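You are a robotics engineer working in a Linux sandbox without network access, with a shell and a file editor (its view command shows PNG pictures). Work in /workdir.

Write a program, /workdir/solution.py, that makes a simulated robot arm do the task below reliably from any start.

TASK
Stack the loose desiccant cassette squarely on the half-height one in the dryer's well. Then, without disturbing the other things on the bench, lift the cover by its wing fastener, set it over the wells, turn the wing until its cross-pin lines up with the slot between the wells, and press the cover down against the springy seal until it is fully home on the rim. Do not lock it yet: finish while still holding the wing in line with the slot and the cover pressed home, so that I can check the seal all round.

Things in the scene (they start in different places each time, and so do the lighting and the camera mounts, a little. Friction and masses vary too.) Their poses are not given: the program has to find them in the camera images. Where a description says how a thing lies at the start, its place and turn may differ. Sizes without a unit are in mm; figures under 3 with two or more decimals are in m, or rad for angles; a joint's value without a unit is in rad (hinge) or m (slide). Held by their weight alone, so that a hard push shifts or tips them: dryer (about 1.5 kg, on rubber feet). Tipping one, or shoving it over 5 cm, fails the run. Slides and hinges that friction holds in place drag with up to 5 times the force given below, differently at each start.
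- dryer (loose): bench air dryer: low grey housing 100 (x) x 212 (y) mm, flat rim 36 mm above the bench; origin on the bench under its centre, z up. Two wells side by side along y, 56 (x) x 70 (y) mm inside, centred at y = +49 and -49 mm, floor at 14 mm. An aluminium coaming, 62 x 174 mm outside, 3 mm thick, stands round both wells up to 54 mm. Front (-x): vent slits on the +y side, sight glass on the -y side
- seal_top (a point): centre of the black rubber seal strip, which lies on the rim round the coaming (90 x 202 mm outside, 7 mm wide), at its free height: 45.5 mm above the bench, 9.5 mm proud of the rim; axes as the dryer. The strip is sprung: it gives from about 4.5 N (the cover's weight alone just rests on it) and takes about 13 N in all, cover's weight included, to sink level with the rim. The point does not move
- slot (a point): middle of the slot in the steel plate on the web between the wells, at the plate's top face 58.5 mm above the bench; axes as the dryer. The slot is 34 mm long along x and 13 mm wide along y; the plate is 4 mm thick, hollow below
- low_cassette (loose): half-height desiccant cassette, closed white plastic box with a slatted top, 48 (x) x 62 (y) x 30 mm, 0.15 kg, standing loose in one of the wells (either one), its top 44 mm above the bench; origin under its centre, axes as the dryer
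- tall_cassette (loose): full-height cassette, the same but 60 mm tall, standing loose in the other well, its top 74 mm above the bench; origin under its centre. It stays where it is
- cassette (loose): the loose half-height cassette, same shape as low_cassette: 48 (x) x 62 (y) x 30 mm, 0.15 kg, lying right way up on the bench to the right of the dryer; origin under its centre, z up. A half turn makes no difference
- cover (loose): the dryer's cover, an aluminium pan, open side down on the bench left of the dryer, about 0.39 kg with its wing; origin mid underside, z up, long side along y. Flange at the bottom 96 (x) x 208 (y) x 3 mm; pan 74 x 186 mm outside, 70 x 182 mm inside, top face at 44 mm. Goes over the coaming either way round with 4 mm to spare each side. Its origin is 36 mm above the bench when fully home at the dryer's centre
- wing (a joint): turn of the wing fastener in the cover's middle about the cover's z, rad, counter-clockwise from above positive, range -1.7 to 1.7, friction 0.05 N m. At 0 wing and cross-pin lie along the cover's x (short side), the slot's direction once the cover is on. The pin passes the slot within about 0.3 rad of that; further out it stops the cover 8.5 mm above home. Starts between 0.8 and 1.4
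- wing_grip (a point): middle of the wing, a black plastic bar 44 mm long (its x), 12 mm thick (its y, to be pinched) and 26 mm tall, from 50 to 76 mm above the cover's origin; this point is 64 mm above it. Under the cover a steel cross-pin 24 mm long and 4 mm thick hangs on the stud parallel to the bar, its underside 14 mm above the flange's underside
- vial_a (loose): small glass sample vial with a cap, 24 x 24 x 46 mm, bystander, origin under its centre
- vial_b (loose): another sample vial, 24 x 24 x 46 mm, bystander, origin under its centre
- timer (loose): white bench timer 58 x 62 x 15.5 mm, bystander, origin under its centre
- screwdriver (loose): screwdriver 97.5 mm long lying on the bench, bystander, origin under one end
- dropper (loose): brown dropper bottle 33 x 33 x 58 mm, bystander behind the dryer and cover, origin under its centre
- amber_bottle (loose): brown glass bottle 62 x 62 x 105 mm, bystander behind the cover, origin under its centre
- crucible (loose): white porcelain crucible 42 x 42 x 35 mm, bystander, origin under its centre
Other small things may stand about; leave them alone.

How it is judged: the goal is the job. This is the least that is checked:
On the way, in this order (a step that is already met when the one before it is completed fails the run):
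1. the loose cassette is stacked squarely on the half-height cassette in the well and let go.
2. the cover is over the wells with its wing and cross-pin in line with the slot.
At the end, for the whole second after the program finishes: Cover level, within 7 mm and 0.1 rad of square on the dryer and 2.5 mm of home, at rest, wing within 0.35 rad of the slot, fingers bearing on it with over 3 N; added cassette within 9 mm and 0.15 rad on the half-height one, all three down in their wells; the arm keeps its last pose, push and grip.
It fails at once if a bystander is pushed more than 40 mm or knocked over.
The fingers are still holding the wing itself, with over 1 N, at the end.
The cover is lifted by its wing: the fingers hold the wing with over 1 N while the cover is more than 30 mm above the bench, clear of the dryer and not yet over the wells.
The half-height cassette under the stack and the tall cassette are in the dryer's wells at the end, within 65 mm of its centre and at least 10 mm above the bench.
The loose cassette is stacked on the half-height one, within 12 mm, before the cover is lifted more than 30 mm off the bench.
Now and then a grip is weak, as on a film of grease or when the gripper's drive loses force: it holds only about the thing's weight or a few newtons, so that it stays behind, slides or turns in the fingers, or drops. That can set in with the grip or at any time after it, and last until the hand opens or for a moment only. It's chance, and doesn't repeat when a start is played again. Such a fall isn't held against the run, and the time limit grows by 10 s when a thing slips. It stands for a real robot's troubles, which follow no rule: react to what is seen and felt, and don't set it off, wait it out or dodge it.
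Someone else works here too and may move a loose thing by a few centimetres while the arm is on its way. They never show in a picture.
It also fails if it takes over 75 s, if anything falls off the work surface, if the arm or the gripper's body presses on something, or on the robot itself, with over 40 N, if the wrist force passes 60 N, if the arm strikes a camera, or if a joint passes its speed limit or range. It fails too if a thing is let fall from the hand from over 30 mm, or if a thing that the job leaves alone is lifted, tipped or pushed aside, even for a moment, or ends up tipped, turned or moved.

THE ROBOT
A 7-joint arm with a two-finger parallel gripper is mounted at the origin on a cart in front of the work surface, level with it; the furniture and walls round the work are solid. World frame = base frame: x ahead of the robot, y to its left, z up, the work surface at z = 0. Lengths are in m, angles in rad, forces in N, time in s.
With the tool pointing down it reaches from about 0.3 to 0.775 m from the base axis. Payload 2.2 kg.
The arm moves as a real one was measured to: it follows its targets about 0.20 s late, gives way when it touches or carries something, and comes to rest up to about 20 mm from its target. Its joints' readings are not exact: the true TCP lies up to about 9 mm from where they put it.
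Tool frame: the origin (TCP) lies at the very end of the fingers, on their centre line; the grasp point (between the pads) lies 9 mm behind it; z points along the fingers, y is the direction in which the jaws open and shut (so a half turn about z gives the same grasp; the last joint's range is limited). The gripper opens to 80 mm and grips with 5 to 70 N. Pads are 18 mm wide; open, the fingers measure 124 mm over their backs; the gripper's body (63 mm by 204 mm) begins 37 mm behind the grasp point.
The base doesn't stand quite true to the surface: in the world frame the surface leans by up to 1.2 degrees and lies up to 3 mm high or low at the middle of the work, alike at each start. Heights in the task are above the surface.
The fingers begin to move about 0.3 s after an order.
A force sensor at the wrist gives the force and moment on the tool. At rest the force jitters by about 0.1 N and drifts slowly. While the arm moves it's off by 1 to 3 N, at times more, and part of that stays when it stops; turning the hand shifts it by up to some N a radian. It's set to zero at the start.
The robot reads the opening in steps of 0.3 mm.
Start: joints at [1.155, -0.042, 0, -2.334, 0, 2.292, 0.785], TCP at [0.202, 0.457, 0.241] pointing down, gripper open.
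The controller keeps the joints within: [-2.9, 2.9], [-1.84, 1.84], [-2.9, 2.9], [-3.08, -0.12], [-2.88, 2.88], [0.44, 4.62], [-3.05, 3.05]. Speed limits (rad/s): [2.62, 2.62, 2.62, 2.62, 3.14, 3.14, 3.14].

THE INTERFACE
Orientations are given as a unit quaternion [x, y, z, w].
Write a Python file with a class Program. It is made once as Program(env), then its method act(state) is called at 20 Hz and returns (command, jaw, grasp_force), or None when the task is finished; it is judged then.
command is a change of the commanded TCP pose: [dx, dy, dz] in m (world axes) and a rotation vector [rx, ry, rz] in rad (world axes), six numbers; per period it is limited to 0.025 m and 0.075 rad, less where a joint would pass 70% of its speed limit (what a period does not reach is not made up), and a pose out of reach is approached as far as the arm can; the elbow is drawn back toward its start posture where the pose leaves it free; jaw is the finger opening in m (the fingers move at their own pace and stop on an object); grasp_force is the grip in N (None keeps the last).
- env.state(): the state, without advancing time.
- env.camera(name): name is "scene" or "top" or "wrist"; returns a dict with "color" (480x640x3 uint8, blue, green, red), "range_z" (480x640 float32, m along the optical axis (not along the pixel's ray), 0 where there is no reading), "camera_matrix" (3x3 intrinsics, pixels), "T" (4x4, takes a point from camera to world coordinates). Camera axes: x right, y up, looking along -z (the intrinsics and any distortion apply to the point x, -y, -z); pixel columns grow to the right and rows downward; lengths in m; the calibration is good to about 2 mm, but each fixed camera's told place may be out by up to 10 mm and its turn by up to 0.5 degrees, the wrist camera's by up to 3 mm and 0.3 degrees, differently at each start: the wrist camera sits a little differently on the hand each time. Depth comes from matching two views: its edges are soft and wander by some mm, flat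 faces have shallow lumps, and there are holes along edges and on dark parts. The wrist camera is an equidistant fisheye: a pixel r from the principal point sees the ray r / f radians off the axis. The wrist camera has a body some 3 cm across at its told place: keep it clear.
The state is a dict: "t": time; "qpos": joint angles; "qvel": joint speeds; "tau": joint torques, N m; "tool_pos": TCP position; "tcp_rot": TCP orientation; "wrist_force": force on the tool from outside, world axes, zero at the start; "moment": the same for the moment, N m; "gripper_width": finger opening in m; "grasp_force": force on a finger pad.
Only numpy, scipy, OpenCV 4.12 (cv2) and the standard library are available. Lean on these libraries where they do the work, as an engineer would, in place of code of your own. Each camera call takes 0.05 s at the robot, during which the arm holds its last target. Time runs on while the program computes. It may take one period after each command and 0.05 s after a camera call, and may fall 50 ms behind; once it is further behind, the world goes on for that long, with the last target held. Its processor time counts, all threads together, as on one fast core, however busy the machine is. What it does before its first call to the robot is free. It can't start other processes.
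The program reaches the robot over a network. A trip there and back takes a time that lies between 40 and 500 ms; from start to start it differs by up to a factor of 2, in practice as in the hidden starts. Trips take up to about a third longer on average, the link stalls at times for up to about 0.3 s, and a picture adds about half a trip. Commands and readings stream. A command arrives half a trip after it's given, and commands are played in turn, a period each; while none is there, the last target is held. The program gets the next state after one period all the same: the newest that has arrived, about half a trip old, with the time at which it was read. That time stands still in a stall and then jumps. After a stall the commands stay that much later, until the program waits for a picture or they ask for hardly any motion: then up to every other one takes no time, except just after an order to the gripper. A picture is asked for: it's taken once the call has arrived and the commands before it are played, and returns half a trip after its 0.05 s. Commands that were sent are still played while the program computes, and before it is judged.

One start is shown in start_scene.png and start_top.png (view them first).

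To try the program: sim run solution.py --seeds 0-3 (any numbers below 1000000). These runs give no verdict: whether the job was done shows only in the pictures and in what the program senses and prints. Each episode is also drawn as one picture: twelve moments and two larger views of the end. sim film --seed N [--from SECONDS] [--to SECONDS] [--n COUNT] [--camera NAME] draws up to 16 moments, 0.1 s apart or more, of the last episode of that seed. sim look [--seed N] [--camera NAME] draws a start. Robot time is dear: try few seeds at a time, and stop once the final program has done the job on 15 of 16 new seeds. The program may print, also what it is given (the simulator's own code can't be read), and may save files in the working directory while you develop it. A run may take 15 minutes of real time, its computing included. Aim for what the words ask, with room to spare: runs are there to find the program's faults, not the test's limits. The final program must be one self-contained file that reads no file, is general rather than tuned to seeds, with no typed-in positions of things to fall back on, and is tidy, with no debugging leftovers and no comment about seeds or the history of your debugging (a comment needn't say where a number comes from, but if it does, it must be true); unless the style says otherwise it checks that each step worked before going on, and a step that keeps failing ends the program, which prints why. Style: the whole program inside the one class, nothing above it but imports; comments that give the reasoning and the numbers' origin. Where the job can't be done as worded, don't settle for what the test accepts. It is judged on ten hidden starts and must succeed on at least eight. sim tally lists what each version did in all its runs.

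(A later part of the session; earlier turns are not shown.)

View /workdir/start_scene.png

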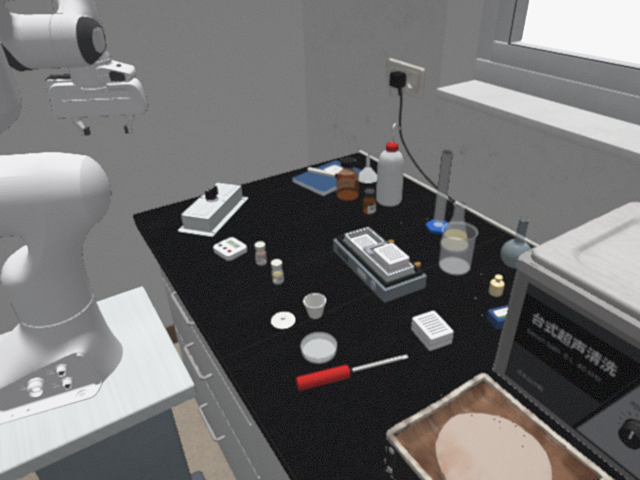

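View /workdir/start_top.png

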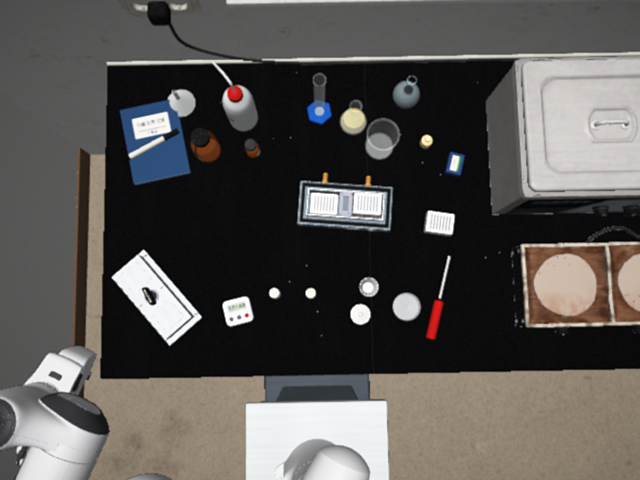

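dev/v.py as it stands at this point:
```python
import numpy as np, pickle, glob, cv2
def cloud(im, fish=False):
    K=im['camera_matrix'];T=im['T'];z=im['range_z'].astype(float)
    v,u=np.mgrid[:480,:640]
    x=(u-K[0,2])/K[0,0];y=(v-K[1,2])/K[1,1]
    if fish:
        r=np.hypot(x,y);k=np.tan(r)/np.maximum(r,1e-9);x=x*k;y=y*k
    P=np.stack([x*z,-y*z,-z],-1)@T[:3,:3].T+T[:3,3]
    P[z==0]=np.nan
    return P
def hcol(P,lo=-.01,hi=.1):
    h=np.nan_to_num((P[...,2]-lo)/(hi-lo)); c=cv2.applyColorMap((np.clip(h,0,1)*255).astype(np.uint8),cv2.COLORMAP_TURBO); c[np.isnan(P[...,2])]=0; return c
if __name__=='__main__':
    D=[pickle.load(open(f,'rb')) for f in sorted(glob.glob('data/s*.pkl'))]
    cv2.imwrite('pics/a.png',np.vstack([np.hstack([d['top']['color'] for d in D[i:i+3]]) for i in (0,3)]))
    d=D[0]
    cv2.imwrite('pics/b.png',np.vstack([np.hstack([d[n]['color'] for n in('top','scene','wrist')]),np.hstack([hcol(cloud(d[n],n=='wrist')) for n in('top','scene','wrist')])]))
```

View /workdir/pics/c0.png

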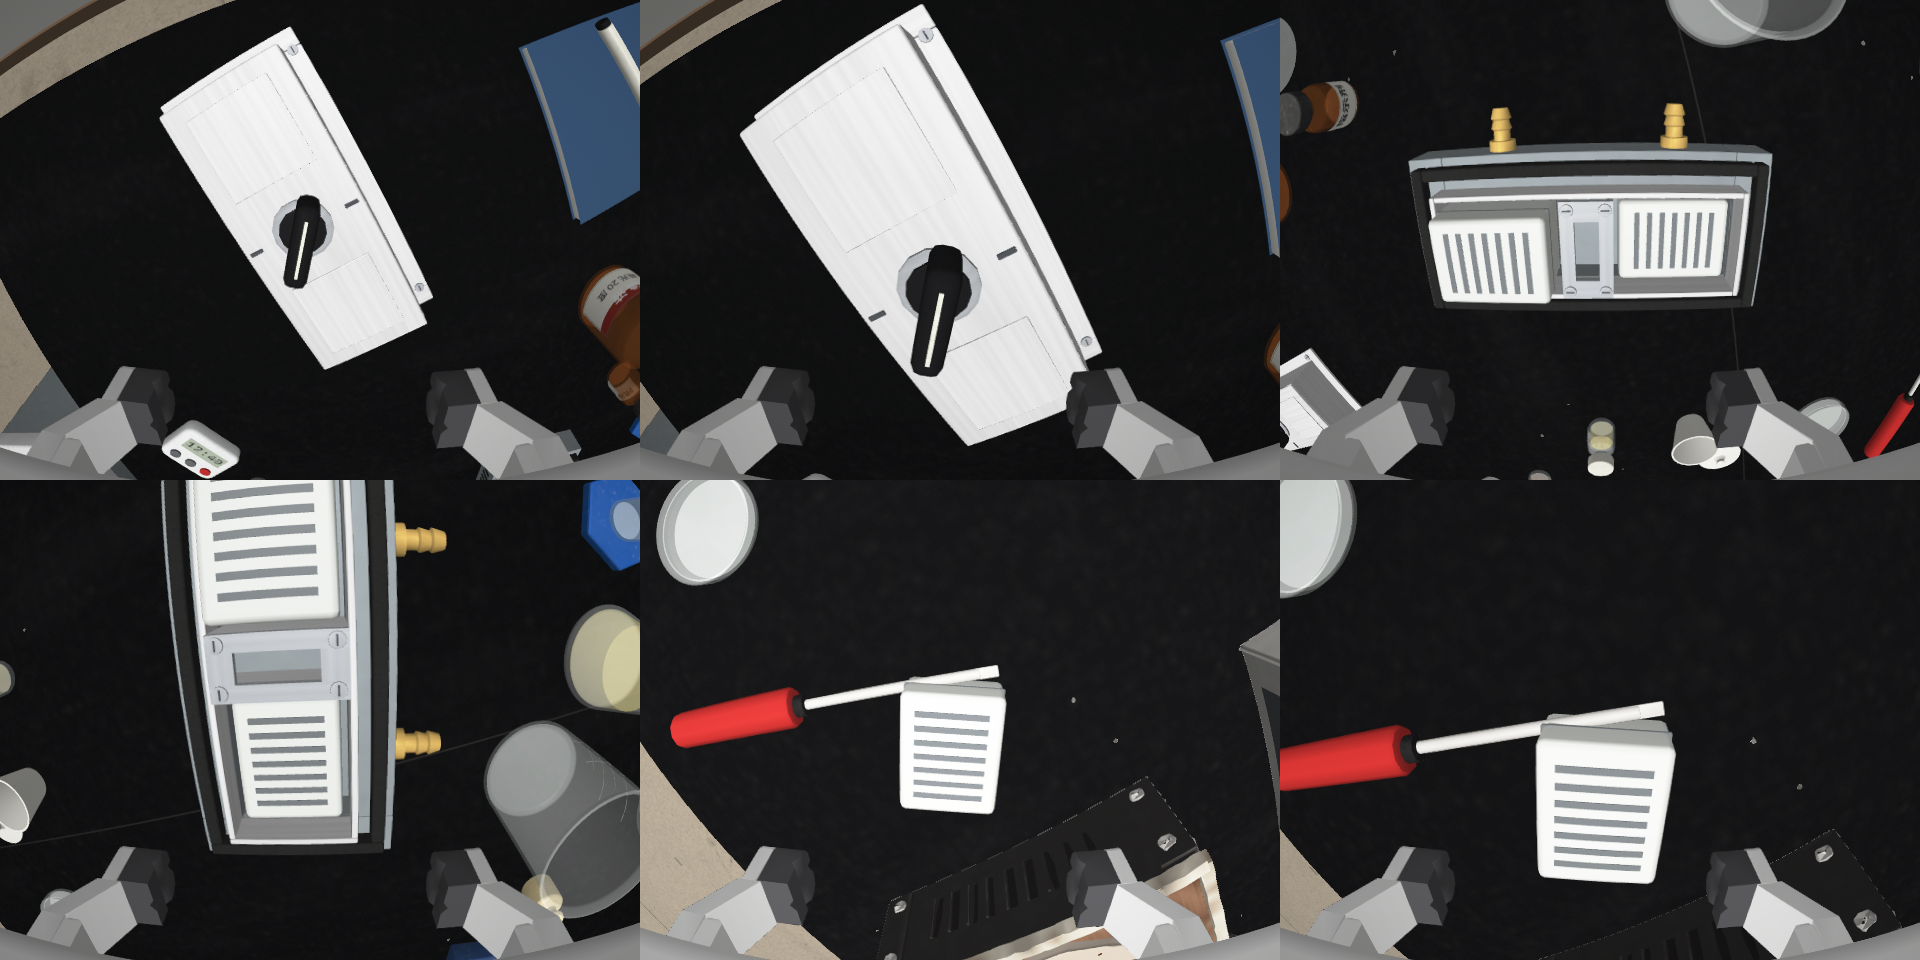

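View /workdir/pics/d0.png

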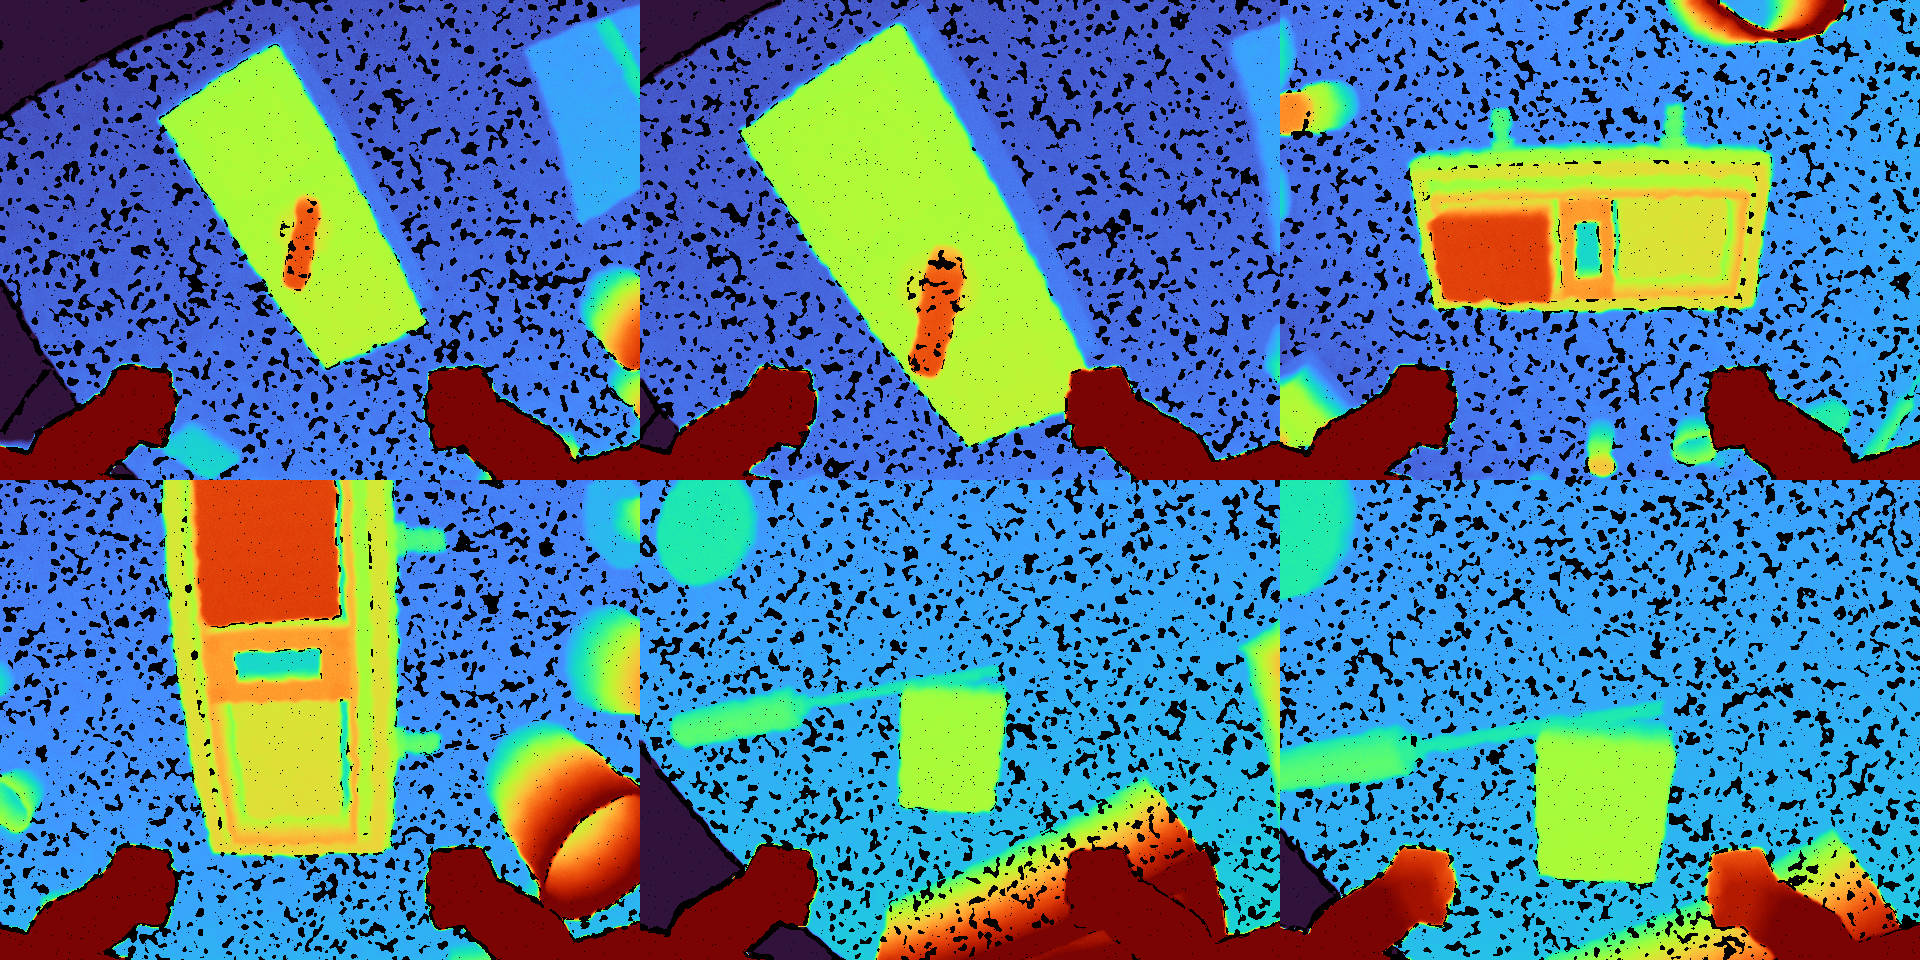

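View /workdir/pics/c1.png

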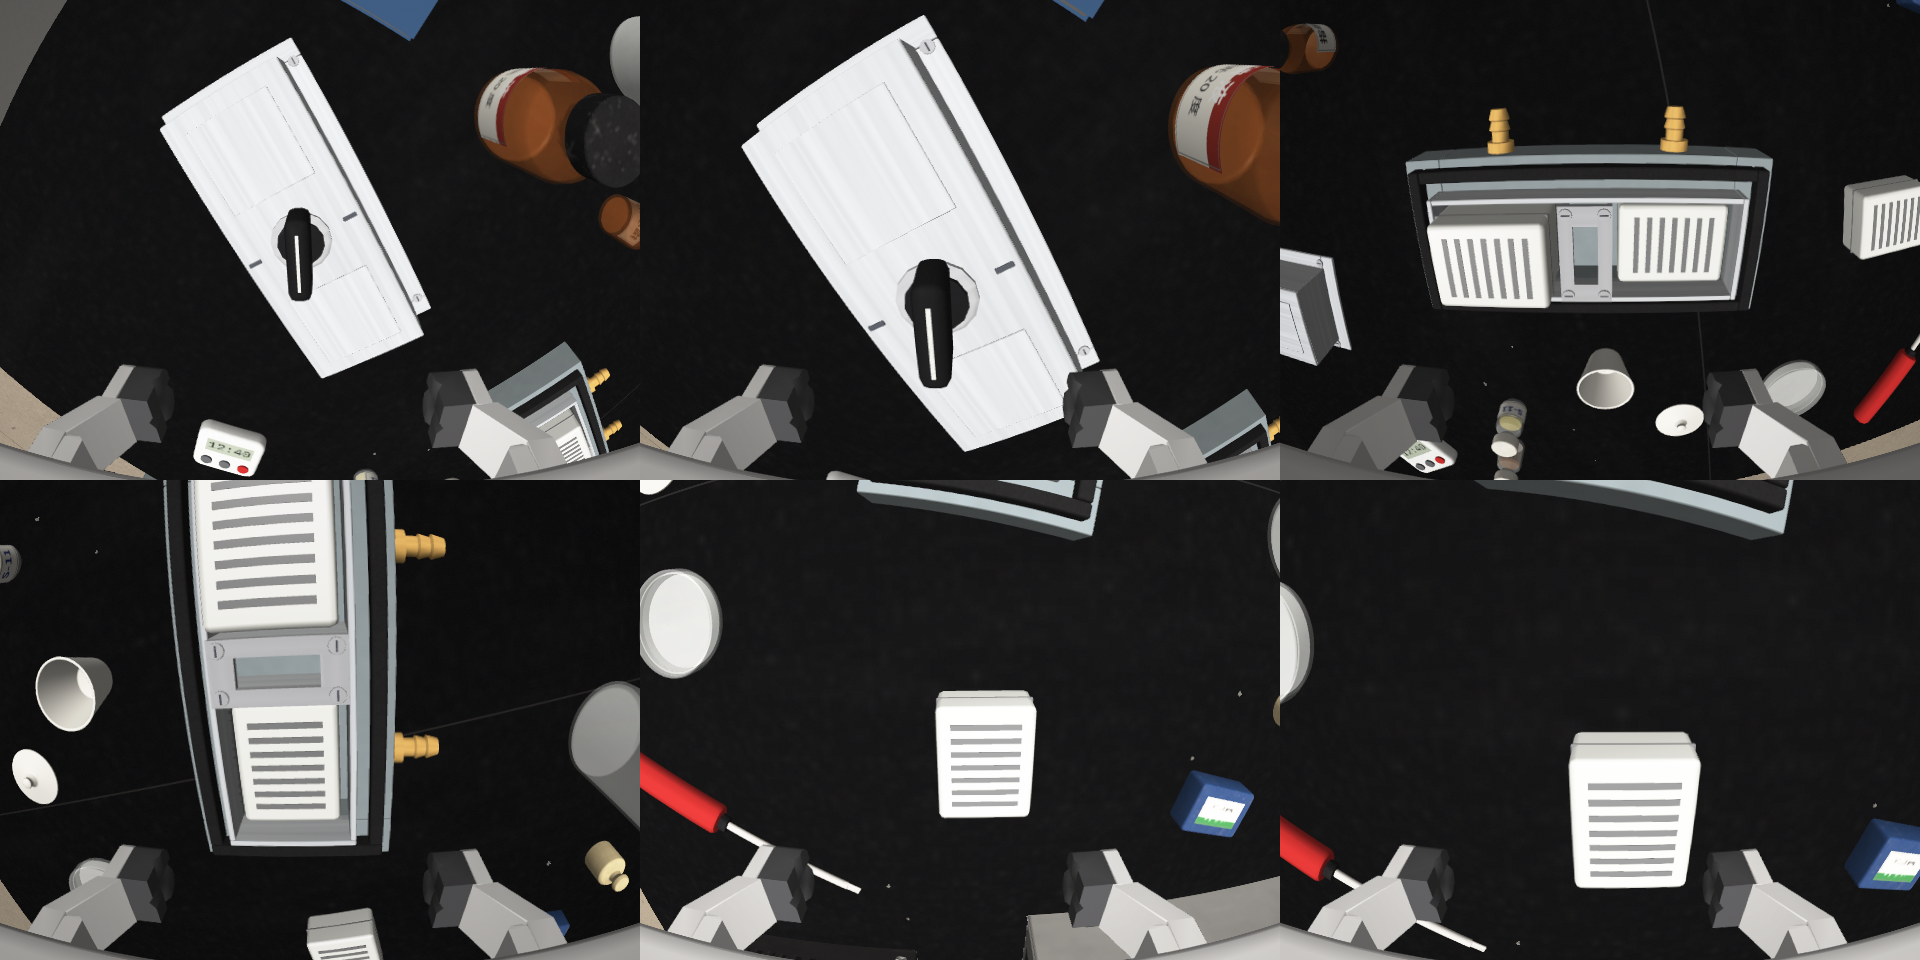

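```bash
cd /workdir; cat > dev/v4.py <<'E'
from v import *
from scipy.spatial.transform import Rotation as R
def proj(im,P):
    T=im['T'];K=im['camera_matrix'];c=(P-T[:3,3])@T[:3,:3];x,y,z=c[...,0],-c[...,1],-c[...,2]
    r=np.hypot(x,y);k=np.arctan2(r,z)/r
    return np.stack([K[0,2]+K[0,0]*x*k,K[1,2]+K[1,1]*y*k],-1).astype(np.float32)
def plane(Q,ts=(.01,.004,.002)):
    for t in ts:
        A=np.c_[Q[:,:2],np.ones(len(Q))];c=np.linalg.lstsq(A,Q[:,2],rcond=None)[0];r=Q[:,2]-A@c;s=r.std();Q=Q[abs(r)<t]
    return c,s
rows=[]
for k,f in enumerate(sorted(glob.glob('data/e*.pkl'))):
    log,pics=pickle.load(open(f,'rb'));row=[]
    for i,(tag,im,st) in enumerate(pics):
        P=cloud(im,True);g=im['color'].max(2);p=st['tool_pos']
        m=(g<45)&(abs(P[...,2])<.025)&(np.linalg.norm(P[...,:2]-p[:2],axis=-1)<.2)
        c,s=plane(P[m]);h=P[...,2]-(P[...,:2]@c[:2]+c[2])
        hs=h[(g>150)&(h>.02)&(h<.08)];hh,e=np.histogram(hs,np.arange(.02,.08,.0005))
        print(tag,c[:2].round(4),'z',round(p[:2]@c[:2]+c[2],4),round(s,5),e[np.argsort(-hh)[:5]]+.00025)
        if i in(1,2,3,6):
            z={1:.076,2:.0585,3:.054,6:.03}[i];Rt=R.from_quat(st['tcp_rot']).as_matrix();yw=np.arctan2(Rt[1,0],Rt[0,0])
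            a,b=np.mgrid[240:-240:-1,240:-240:-1]*.00025
            X=p[0]+a*np.cos(yw)-b*np.sin(yw);Y=p[1]+a*np.sin(yw)+b*np.cos(yw)
            uv=proj(im,np.stack([X,Y,X*c[0]+Y*c[1]+c[2]+z],-1))
            row.append(cv2.remap(im['color'],uv,None,cv2.INTER_CUBIC))
            if k==0: row[-1]=np.vstack([row[-1],cv2.remap(cv2.applyColorMap(np.clip(np.nan_to_num(h-z+.01)/.02*255,0,255).astype(np.uint8),cv2.COLORMAP_TURBO),uv,None,0)])
    rows.append(np.hstack(row))
    # fingers in tool frame
    for tag,im,st in pics[3:6]:
        Rt=R.from_quat(st['tcp_rot']).as_matrix();Q=(cloud(im,True)-st['tool_pos'])@Rt
        for sg in(1,-1):
            m=(Q[...,2]>-.016)&(Q[...,2]<.006)&(Q[...,1]*sg>0)&(abs(Q[...,0])<.02)&(abs(Q[...,1])<.07)
            print('  finger',tag,st['gripper_width'],(np.percentile(Q[m],[2,50,98],axis=0).T*1e3).round(1).tolist())
cv2.imwrite('pics/a.png',np.vstack(rows))
E
python3 dev/v4.py
```

View /workdir/pics/a.png

```text
cover [ 0.0005 -0.0201] z 0.003 0.00075 [0.04475 0.04425 0.04525 0.04375 0.04575]
cover [-0.0002 -0.0187] z 0.0032 0.00069 [0.04475 0.04425 0.04525 0.04375 0.04575]
dryer [ 0.001  -0.0205] z 0.0093 0.00079 [0.04475 0.07475 0.04425 0.07425 0.07525]
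dryer [-0.0027 -0.0272] z 0.0105 0.00074 [0.07475 0.07525 0.07425 0.04475 0.04425]
j48 [-0.0031 -0.0272] z 0.0106 0.00075 [0.07475 0.07525 0.07425 0.04475 0.04425]
cas [-0.0086 -0.0254] z 0.0157 0.00073 [0.03025 0.02975 0.03075 0.02925 0.03125]
cas [-0.0079 -0.0245] z 0.0156 0.00069 [0.03025 0.02975 0.03075 0.02925 0.03125]
  finger dryer 0.079927 [[-16.2, 6.7, 8.5], [40.3, 44.1, 58.2], [-15.8, -9.7, 2.8]]
  finger dryer 0.079927 [[-14.4, 5.7, 8.1], [-56.7, -41.9, -39.1], [-15.8, -9.7, 1.8]]
  finger j48 0.048059000000000004 [[-15.7, 6.7, 8.2], [24.1, 29.4, 42.1], [-15.7, -9.9, 2.4]]
  finger j48 0.048059000000000004 [[-15.1, 6.6, 8.0], [-43.4, -27.5, -23.3], [-15.8, -10.5, 2.9]]
  finger cas 0.079927 [[-15.3, 6.5, 8.3], [40.0, 43.6, 58.6], [-15.8, -9.5, 2.4]]
  finger cas 0.079927 [[-15.3, 5.4, 7.8], [-58.2, -42.1, -39.5], [-15.8, -9.6, 2.6]]
cover [ 0.006  -0.0235] z 0.005 0.00075 [0.04425 0.04475 0.04375 0.04525 0.04325]
cover [ 0.0055 -0.0219] z 0.0048 0.0007 [0.04425 0.04475 0.04375 0.04525 0.04325]
dryer [-0.0003 -0.0277] z 0.0102 0.00079 [0.07425 0.04425 0.04375 0.07375 0.04475]
dryer [ 0.0031 -0.0271] z 0.0109 0.00074 [0.07425 0.07375 0.07475 0.04425 0.07325]
j48 [ 0.0029 -0.0276] z 0.0111 0.00075 [0.07425 0.07375 0.07475 0.04425 0.04475]
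cas [ 0.0003 -0.0276] z 0.0142 0.00071 [0.02975 0.03025 0.02925 0.03075 0.02025]
cas [ 0.001  -0.0264] z 0.0138 0.00067 [0.02975 0.03025 0.02925 0.03075 0.02875]
  finger dryer 0.079927 [[-13.6, 6.4, 7.9], [39.1, 43.1, 57.3], [-15.8, -9.8, 2.7]]
  finger dryer 0.079927 [[-15.2, 6.2, 8.0], [-59.1, -43.8, -40.0], [-15.8, -9.4, 2.0]]
  finger j48 0.048059000000000004 [[-15.1, 6.7, 8.0], [23.4, 28.9, 45.1], [-15.8, -10.0, 2.3]]
  finger j48 0.048059000000000004 [[-15.4, 6.5, 7.8], [-44.5, -29.2, -24.0], [-15.8, -9.7, 2.3]]
  finger cas 0.079927 [[-15.1, 6.1, 7.7], [39.0, 42.6, 57.3], [-15.8, -9.8, 2.9]]
  finger cas 0.079927 [[-15.4, 5.9, 7.8], [-59.1, -43.4, -39.9], [-15.7, -9.0, 1.9]]
```

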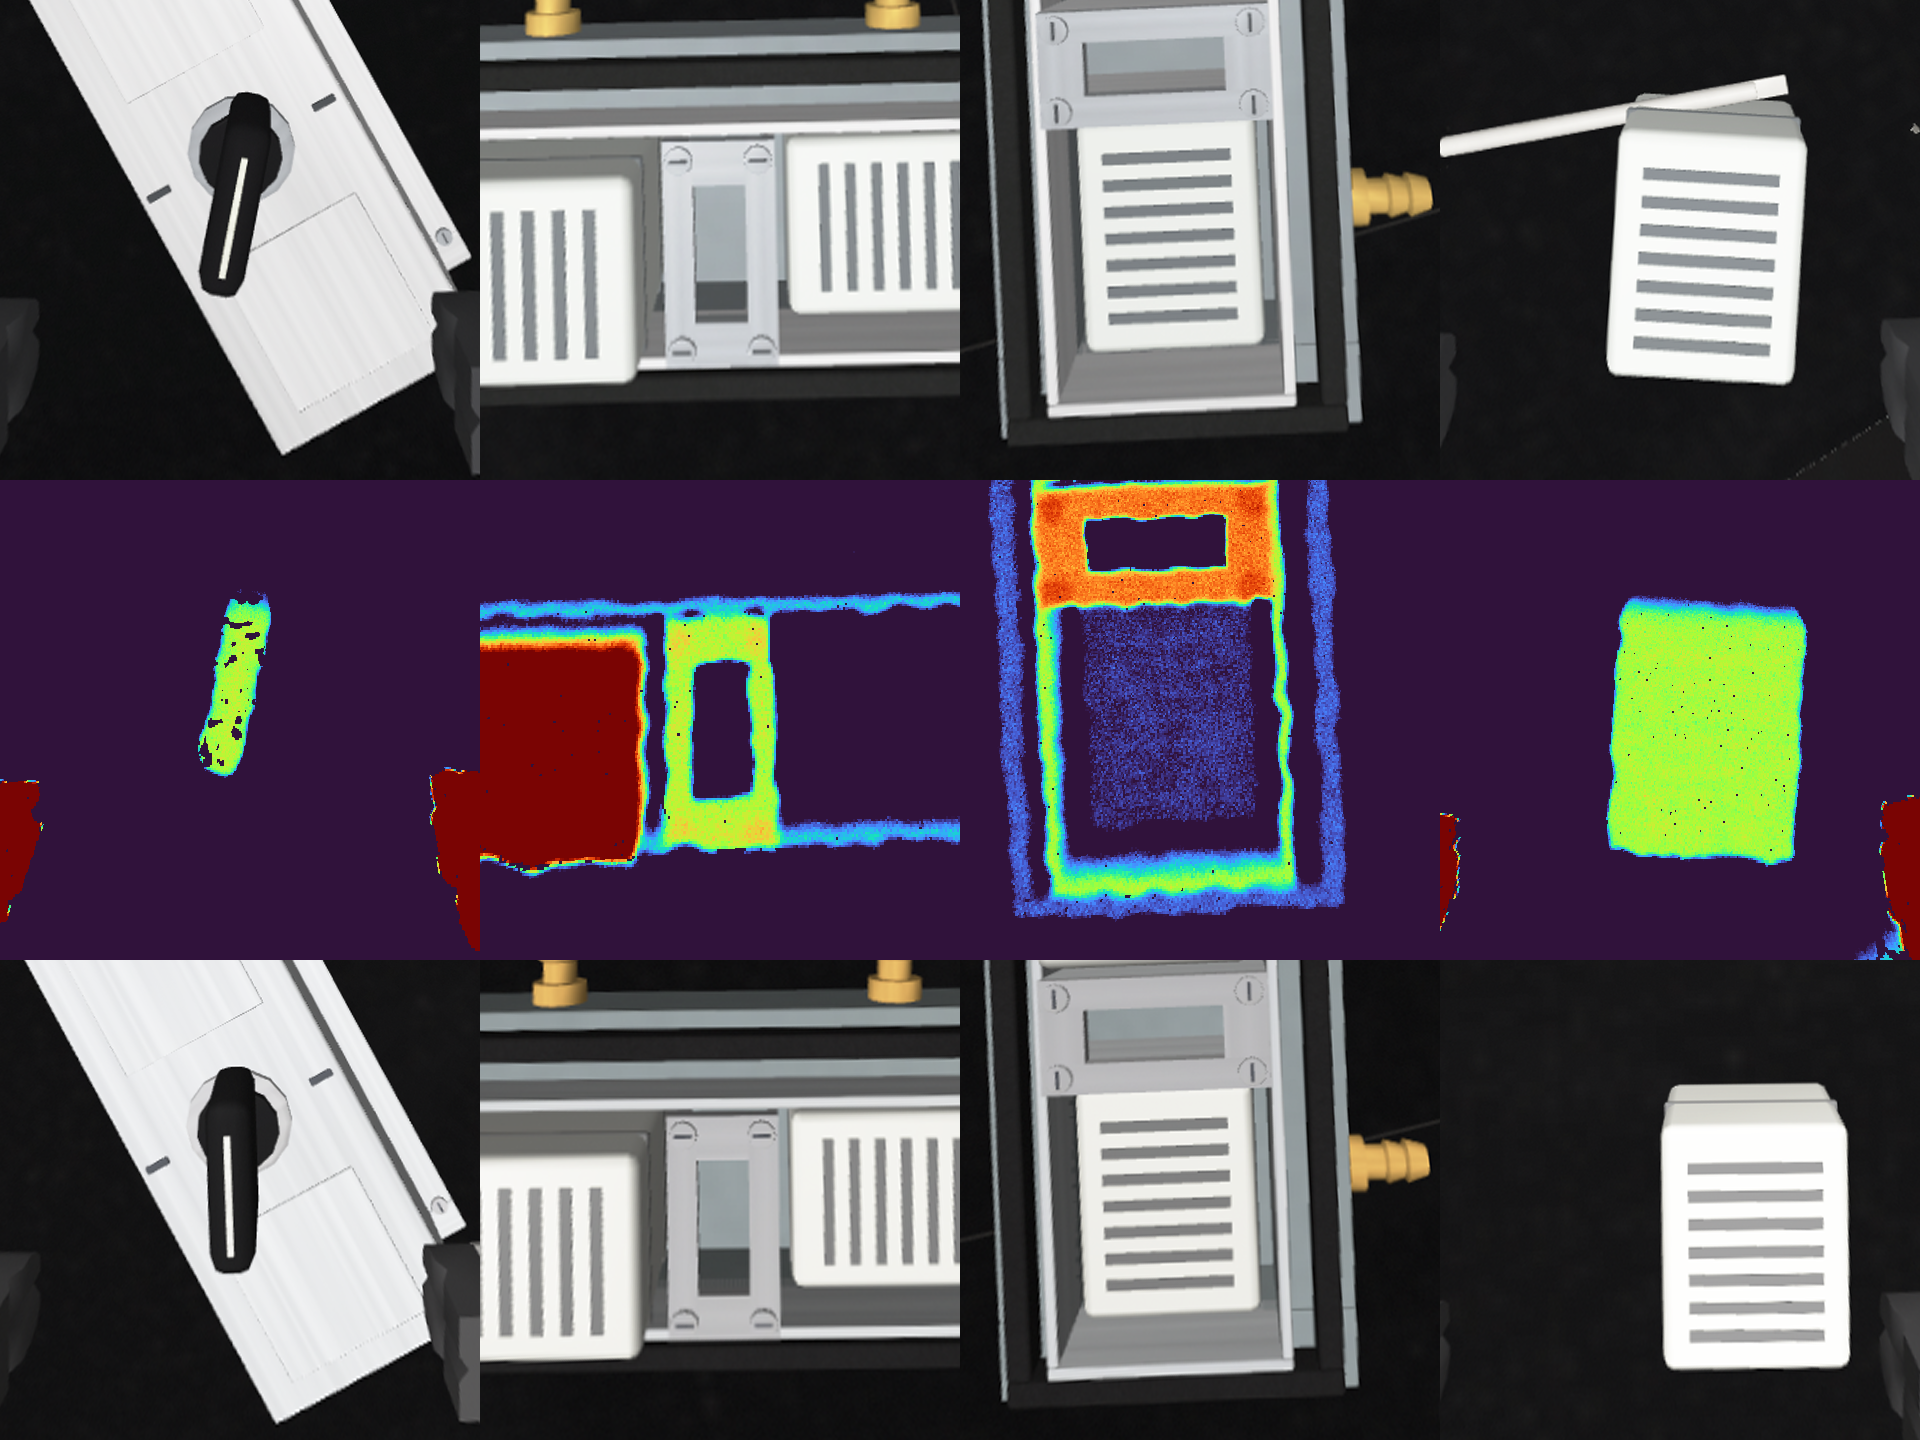

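```bash
cd /workdir; cat > dev/kin.py <<'E'
import numpy as np, pickle, glob, cv2
from scipy.spatial.transform import Rotation as R
DH=[(0,.333,0),(0,0,-1),(0,.316,1),(.0825,0,1),(-.0825,.384,-1),(0,0,1),(.088,0,1)]
def fk(q,L=.107+.1124):
    T=np.eye(4);Z=[];O=[]
    for (a,d,s),t in zip(DH,q):
        ca,sa=(1,0) if s==0 else (0,s);c,n=np.cos(t),np.sin(t)
        T=T@np.array([[c,-n,0,a],[n*ca,c*ca,-sa,-sa*d],[n*sa,c*sa,ca,ca*d],[0,0,0,1]]);Z.append(T[:3,2]);O.append(T[:3,3])
    p=T[:3,3]+L*T[:3,2];Z=np.array(Z);O=np.array(O)
    return p,T[:3,:3]@R.from_euler('z',-np.pi/4).as_matrix(),np.vstack([np.cross(Z,p-O).T,Z.T])
def plot(series,fn,w=1800,h=170):
    rows=[]
    for name,t,ys in series:
        im=np.full((h,w,3),255,np.uint8);lo=min(np.min(y) for y in ys);hi=max(np.max(y) for y in ys)+1e-9
        Y=lambda y:(h-5-(y-lo)/(hi-lo)*(h-10));X=lambda x:(x-t[0])/(t[-1]-t[0])*w
        for s in range(int(t[0]),int(t[-1])+1): cv2.line(im,(int(X(s)),0),(int(X(s)),h),(225,225,225));cv2.putText(im,str(s),(int(X(s)),h-3),0,.35,(90,90,90))
        cv2.line(im,(0,int(Y(0))),(w,int(Y(0))),(150,150,150))
        for y,c in zip(ys,[(0,0,255),(0,160,0),(255,0,0),(0,0,0)]): cv2.polylines(im,[np.c_[X(t),Y(y)].astype(np.int32)],False,c,1,cv2.LINE_AA)
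        cv2.putText(im,f'{name} [{lo:.1f},{hi:.1f}]',(3,14),0,.5,(0,0,0));im[-1]=0;rows.append(im)
    cv2.imwrite(fn,np.vstack(rows))
if __name__=='__main__':
  np.set_printoptions(precision=2,suppress=True,linewidth=200)
  for k,f in enumerate(sorted(glob.glob('data/e*.pkl'))):
    log,_=pickle.load(open(f,'rb'))
    st=log[100][0];p,Rm,J=fk(st['qpos']);print((p-st['tool_pos'])*1e3,(R.from_matrix(Rm)*R.from_quat(st['tcp_rot']).inv()).as_rotvec())
    t=np.array([l[0]['t'] for l in log]);Q=np.array([l[0]['qpos'] for l in log]);V=np.array([l[0]['qvel'] for l in log])
    print(Q[::40])
    E=[];lag=8
    for i,l in enumerate(log):
        st=l[0];_,p,yaw,_=log[max(i-lag,0)];Rd=R.from_euler('z',yaw)*R.from_euler('x',np.pi)
        e=np.r_[st['tool_pos']-p,(R.from_quat(st['tcp_rot'])*Rd.inv()).as_rotvec()];J=fk(st['qpos'])[2]
        E.append(np.insert(np.linalg.solve(np.delete(J,2,1),e),2,0))
    E=np.array(E)
    plot([(f'q{j+1} err, vel',t,[np.clip(E[:,j]*1e3,-30,30),np.clip(V[:,j]*200,-30,30)]) for j in range(7)],f'pics/k{k}.png')
E
python3 dev/kin.py
```

View /workdir/pics/k0.png

```text
[-0.  -0.  -0.2] [0. 0. 0.]
[[ 1.15 -0.04  0.   -2.34 -0.    2.29  0.79]
 [ 0.76  0.36 -0.16 -2.01  0.05  2.35  0.06]
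 [ 0.69  0.43 -0.08 -1.97  0.05  2.4   0.06]
 [ 0.32  0.33 -0.28 -2.02  0.11  2.33  0.67]
 [ 0.06  0.41 -0.15 -1.91  0.08  2.3   0.74]
 [-0.21  0.49  0.06 -1.9  -0.04  2.36 -0.62]
 [-0.2   0.5   0.05 -1.88 -0.04  2.36 -0.64]
 [-0.17  0.5   0.03 -1.88 -0.04  2.36 -0.65]
 [-0.17  0.51  0.02 -1.88 -0.03  2.36 -0.65]
 [-0.16  0.5   0.01 -1.88 -0.03  2.37 -0.66]
 [-0.34  0.37 -0.08 -2.08  0.02  2.43 -0.82]
 [-0.63  0.38 -0.11 -2.18  0.05  2.54 -1.02]]
[-0.  -0.  -0.2] [0. 0. 0.]
[[ 1.15 -0.04  0.   -2.34 -0.    2.29  0.79]
 [ 0.7   0.31 -0.23 -2.06  0.08  2.36  0.44]
 [ 0.53  0.52 -0.1  -1.94  0.09  2.44  0.42]
 [ 0.18  0.27 -0.28 -2.12  0.08  2.35  0.78]
 [-0.05  0.28 -0.1  -2.13  0.05  2.39  0.24]
 [-0.23  0.35  0.03 -2.13 -0.01  2.46 -0.75]
 [-0.23  0.35  0.03 -2.13 -0.01  2.46 -0.75]
 [-0.22  0.35  0.02 -2.13 -0.01  2.46 -0.75]
 [-0.21  0.36  0.02 -2.13 -0.01  2.46 -0.75]
 [-0.21  0.33  0.01 -2.13 -0.01  2.45 -0.76]
 [-0.46  0.4  -0.03 -2.06 -0.    2.45 -1.27]]
```

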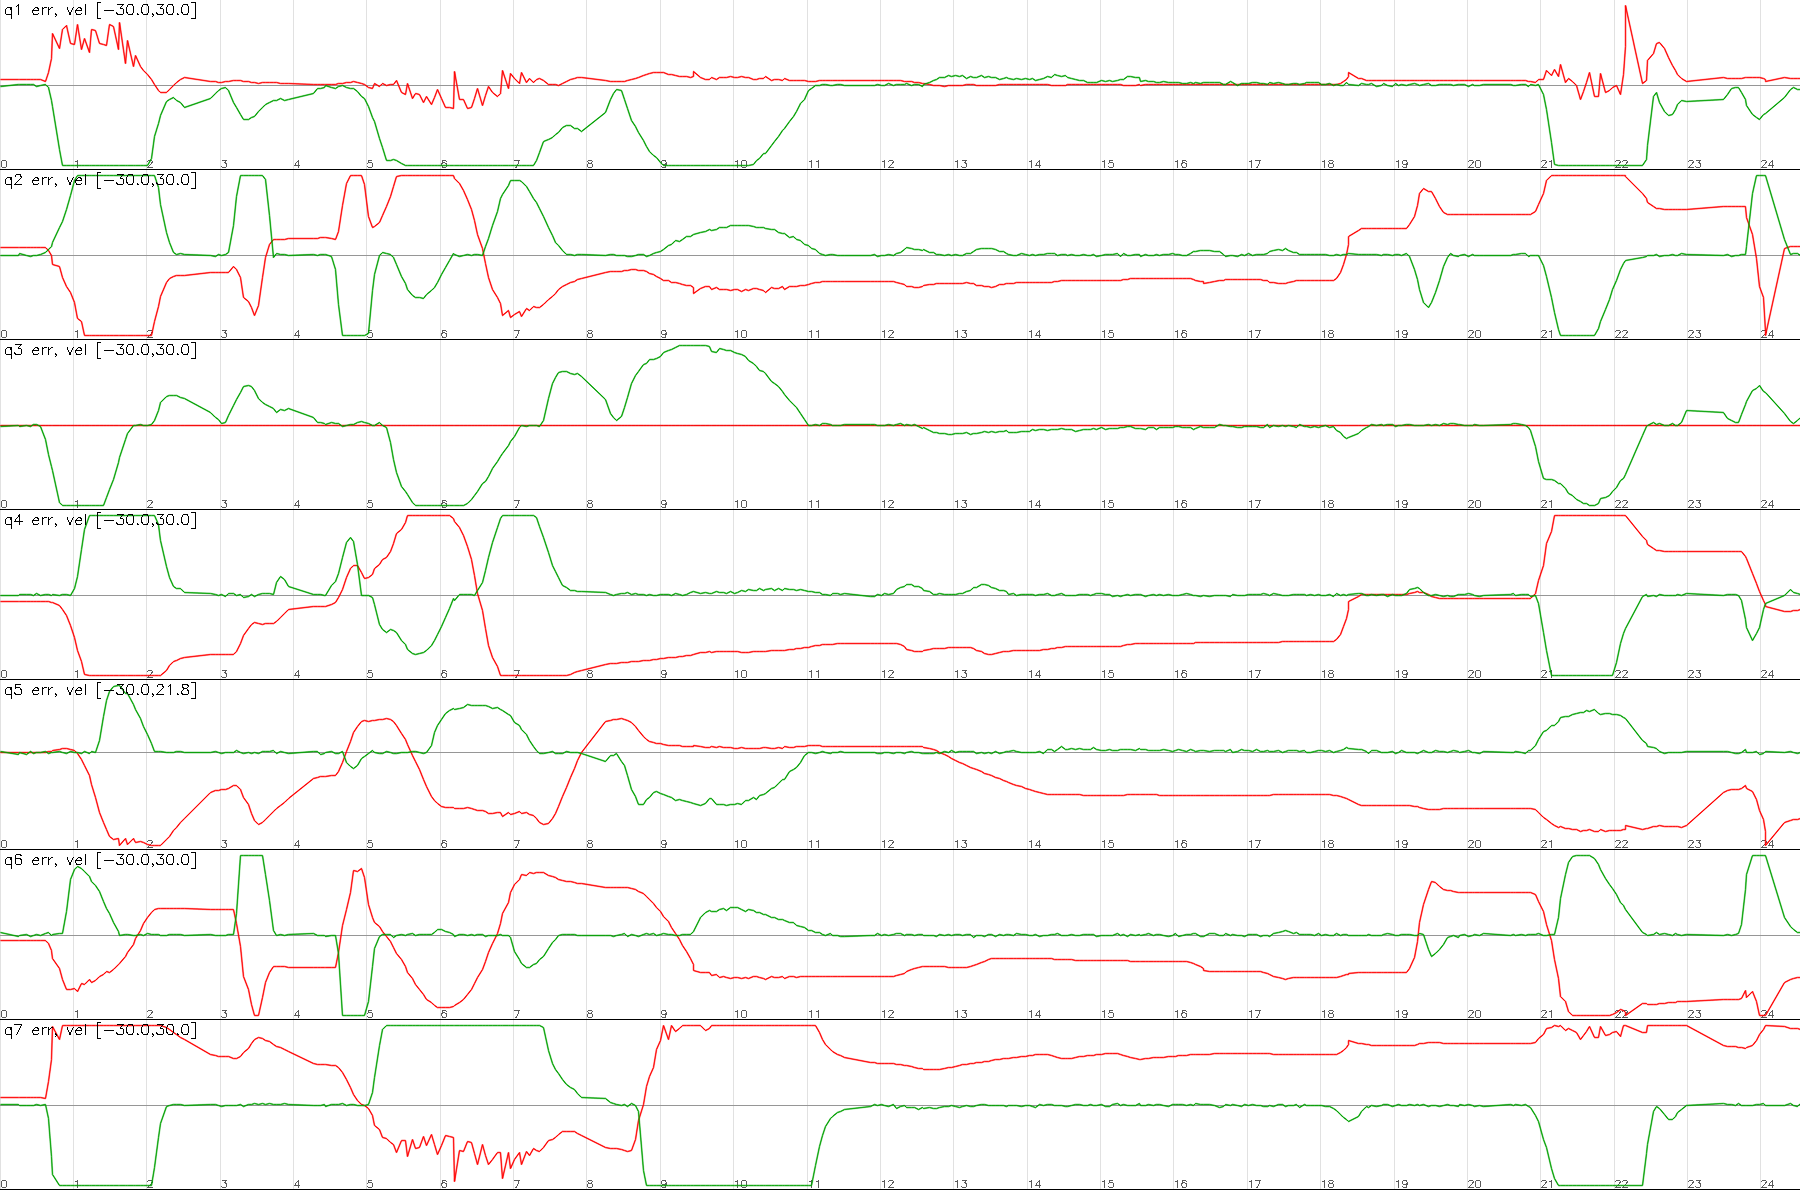

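```bash
cd /workdir; cat > dev/k2.py <<'E'
from kin import *
from scipy.optimize import least_squares
np.set_printoptions(precision=3,suppress=True,linewidth=200)
logs=[pickle.load(open(f,'rb'))[0] for f in sorted(glob.glob('data/e*.pkl'))]
for log in logs:
  for l in log:
    st=l[0]
    if 17.6<st['t']<18.5 and log is logs[0]: print(round(st['t'],2),l[1]*1e3,st['tau'],st['qpos'])
log=logs[0]
st=[l[0] for l in log if l[0]['t']>17.7][0];J=fk(st['qpos'])[2]
dx=np.array([-.005,-.005,.005,0,0,0]);dq=np.linalg.pinv(J)@dx
print('dq',dq*1e3);print('JT dx*400',J.T@dx*400,'Kq dq',np.array([40,30,50,25,35,25,10])*dq)
t=np.array([l[0]['t'] for l in log]);T=np.array([l[0]['tau'] for l in log]);V=np.array([l[0]['qvel'] for l in log])
plot([(f'tau{j+1}',t,[T[:,j]-np.median(T[:,j]),np.clip(V[:,j]*10,-1,1)]) for j in range(7)],'pics/a.png')
E
python3 dev/k2.py
```

View /workdir/pics/a.png

```text
17.62 [634.196 -92.508 126.   ] [  1.559 -43.13    0.781  21.776   1.353   3.383  -0.373] [-0.165  0.509  0.021 -1.88  -0.03   2.365 -0.648]
17.67 [634.196 -92.508 126.   ] [  1.579 -43.135   0.775  21.77    1.372   3.379  -0.368] [-0.165  0.509  0.021 -1.88  -0.03   2.365 -0.648]
17.71 [634.196 -92.508 126.   ] [  1.556 -43.113   0.764  21.765   1.35    3.378  -0.364] [-0.164  0.509  0.021 -1.88  -0.029  2.365 -0.648]
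17.77 [634.196 -92.508 126.   ] [  1.556 -43.088   0.764  21.768   1.352   3.38   -0.36 ] [-0.164  0.509  0.021 -1.88  -0.029  2.365 -0.648]
17.81 [633.981 -92.723 126.215] [  1.562 -43.085   0.763  21.754   1.338   3.373  -0.355] [-0.164  0.509  0.021 -1.88  -0.029  2.365 -0.648]
17.86 [633.415 -93.289 126.781] [  1.553 -43.085   0.753  21.758   1.355   3.377  -0.364] [-0.164  0.509  0.021 -1.88  -0.029  2.365 -0.648]
17.92 [632.614 -94.09  127.582] [  1.563 -43.082   0.762  21.762   1.351   3.378  -0.388] [-0.164  0.509  0.021 -1.88  -0.029  2.365 -0.648]
17.98 [631.696 -95.008 128.5  ] [  1.551 -43.081   0.76   21.762   1.341   3.383  -0.37 ] [-0.164  0.509  0.021 -1.88  -0.029  2.365 -0.648]
18.02 [630.778 -95.926 129.418] [  1.576 -43.079   0.756  21.765   1.354   3.376  -0.377] [-0.164  0.509  0.021 -1.88  -0.029  2.365 -0.648]
18.07 [629.977 -96.727 130.219] [  1.554 -43.084   0.744  21.758   1.348   3.387  -0.365] [-0.164  0.509  0.021 -1.88  -0.029  2.365 -0.648]
18.12 [629.411 -97.293 130.785] [  1.499 -43.145   0.714  21.765   1.364   3.382  -0.377] [-0.164  0.509  0.02  -1.88  -0.029  2.365 -0.648]
18.18 [629.196 -97.508 131.   ] [  1.368 -43.356   0.6    21.723   1.358   3.365  -0.367] [-0.164  0.509  0.02  -1.88  -0.029  2.365 -0.648]
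18.22 [629.196 -97.508 131.   ] [  1.239 -43.575   0.549  21.706   1.365   3.364  -0.381] [-0.164  0.509  0.02  -1.88  -0.029  2.365 -0.649]
18.27 [629.196 -97.508 131.   ] [  1.109 -43.877   0.502  21.674   1.364   3.364  -0.364] [-0.164  0.509  0.019 -1.88  -0.028  2.365 -0.649]
18.31 [629.196 -97.508 131.   ] [  1.035 -44.149   0.514  21.658   1.365   3.353  -0.369] [-0.164  0.509  0.019 -1.88  -0.028  2.365 -0.65 ]
18.36 [629.196 -97.508 131.   ] [  0.98  -44.433   0.567  21.629   1.361   3.326  -0.368] [-0.164  0.509  0.018 -1.88  -0.028  2.365 -0.652]
18.38 [629.196 -97.508 131.   ] [  0.978 -44.52    0.59   21.609   1.35    3.322  -0.385] [-0.164  0.509  0.017 -1.88  -0.028  2.365 -0.652]
18.38 [629.196 -97.508 131.   ] [  0.978 -44.52    0.59   21.609   1.35    3.322  -0.385] [-0.164  0.509  0.017 -1.88  -0.028  2.365 -0.652]
dq [ -7.574 -19.633  -1.533 -17.891   1.342  -1.616  -9.725]
JT dx*400 [-1.434 -0.918 -1.476  0.069 -0.205 -0.221 -0.   ] Kq dq [-0.303 -0.589 -0.077 -0.447  0.047 -0.04  -0.097]
```

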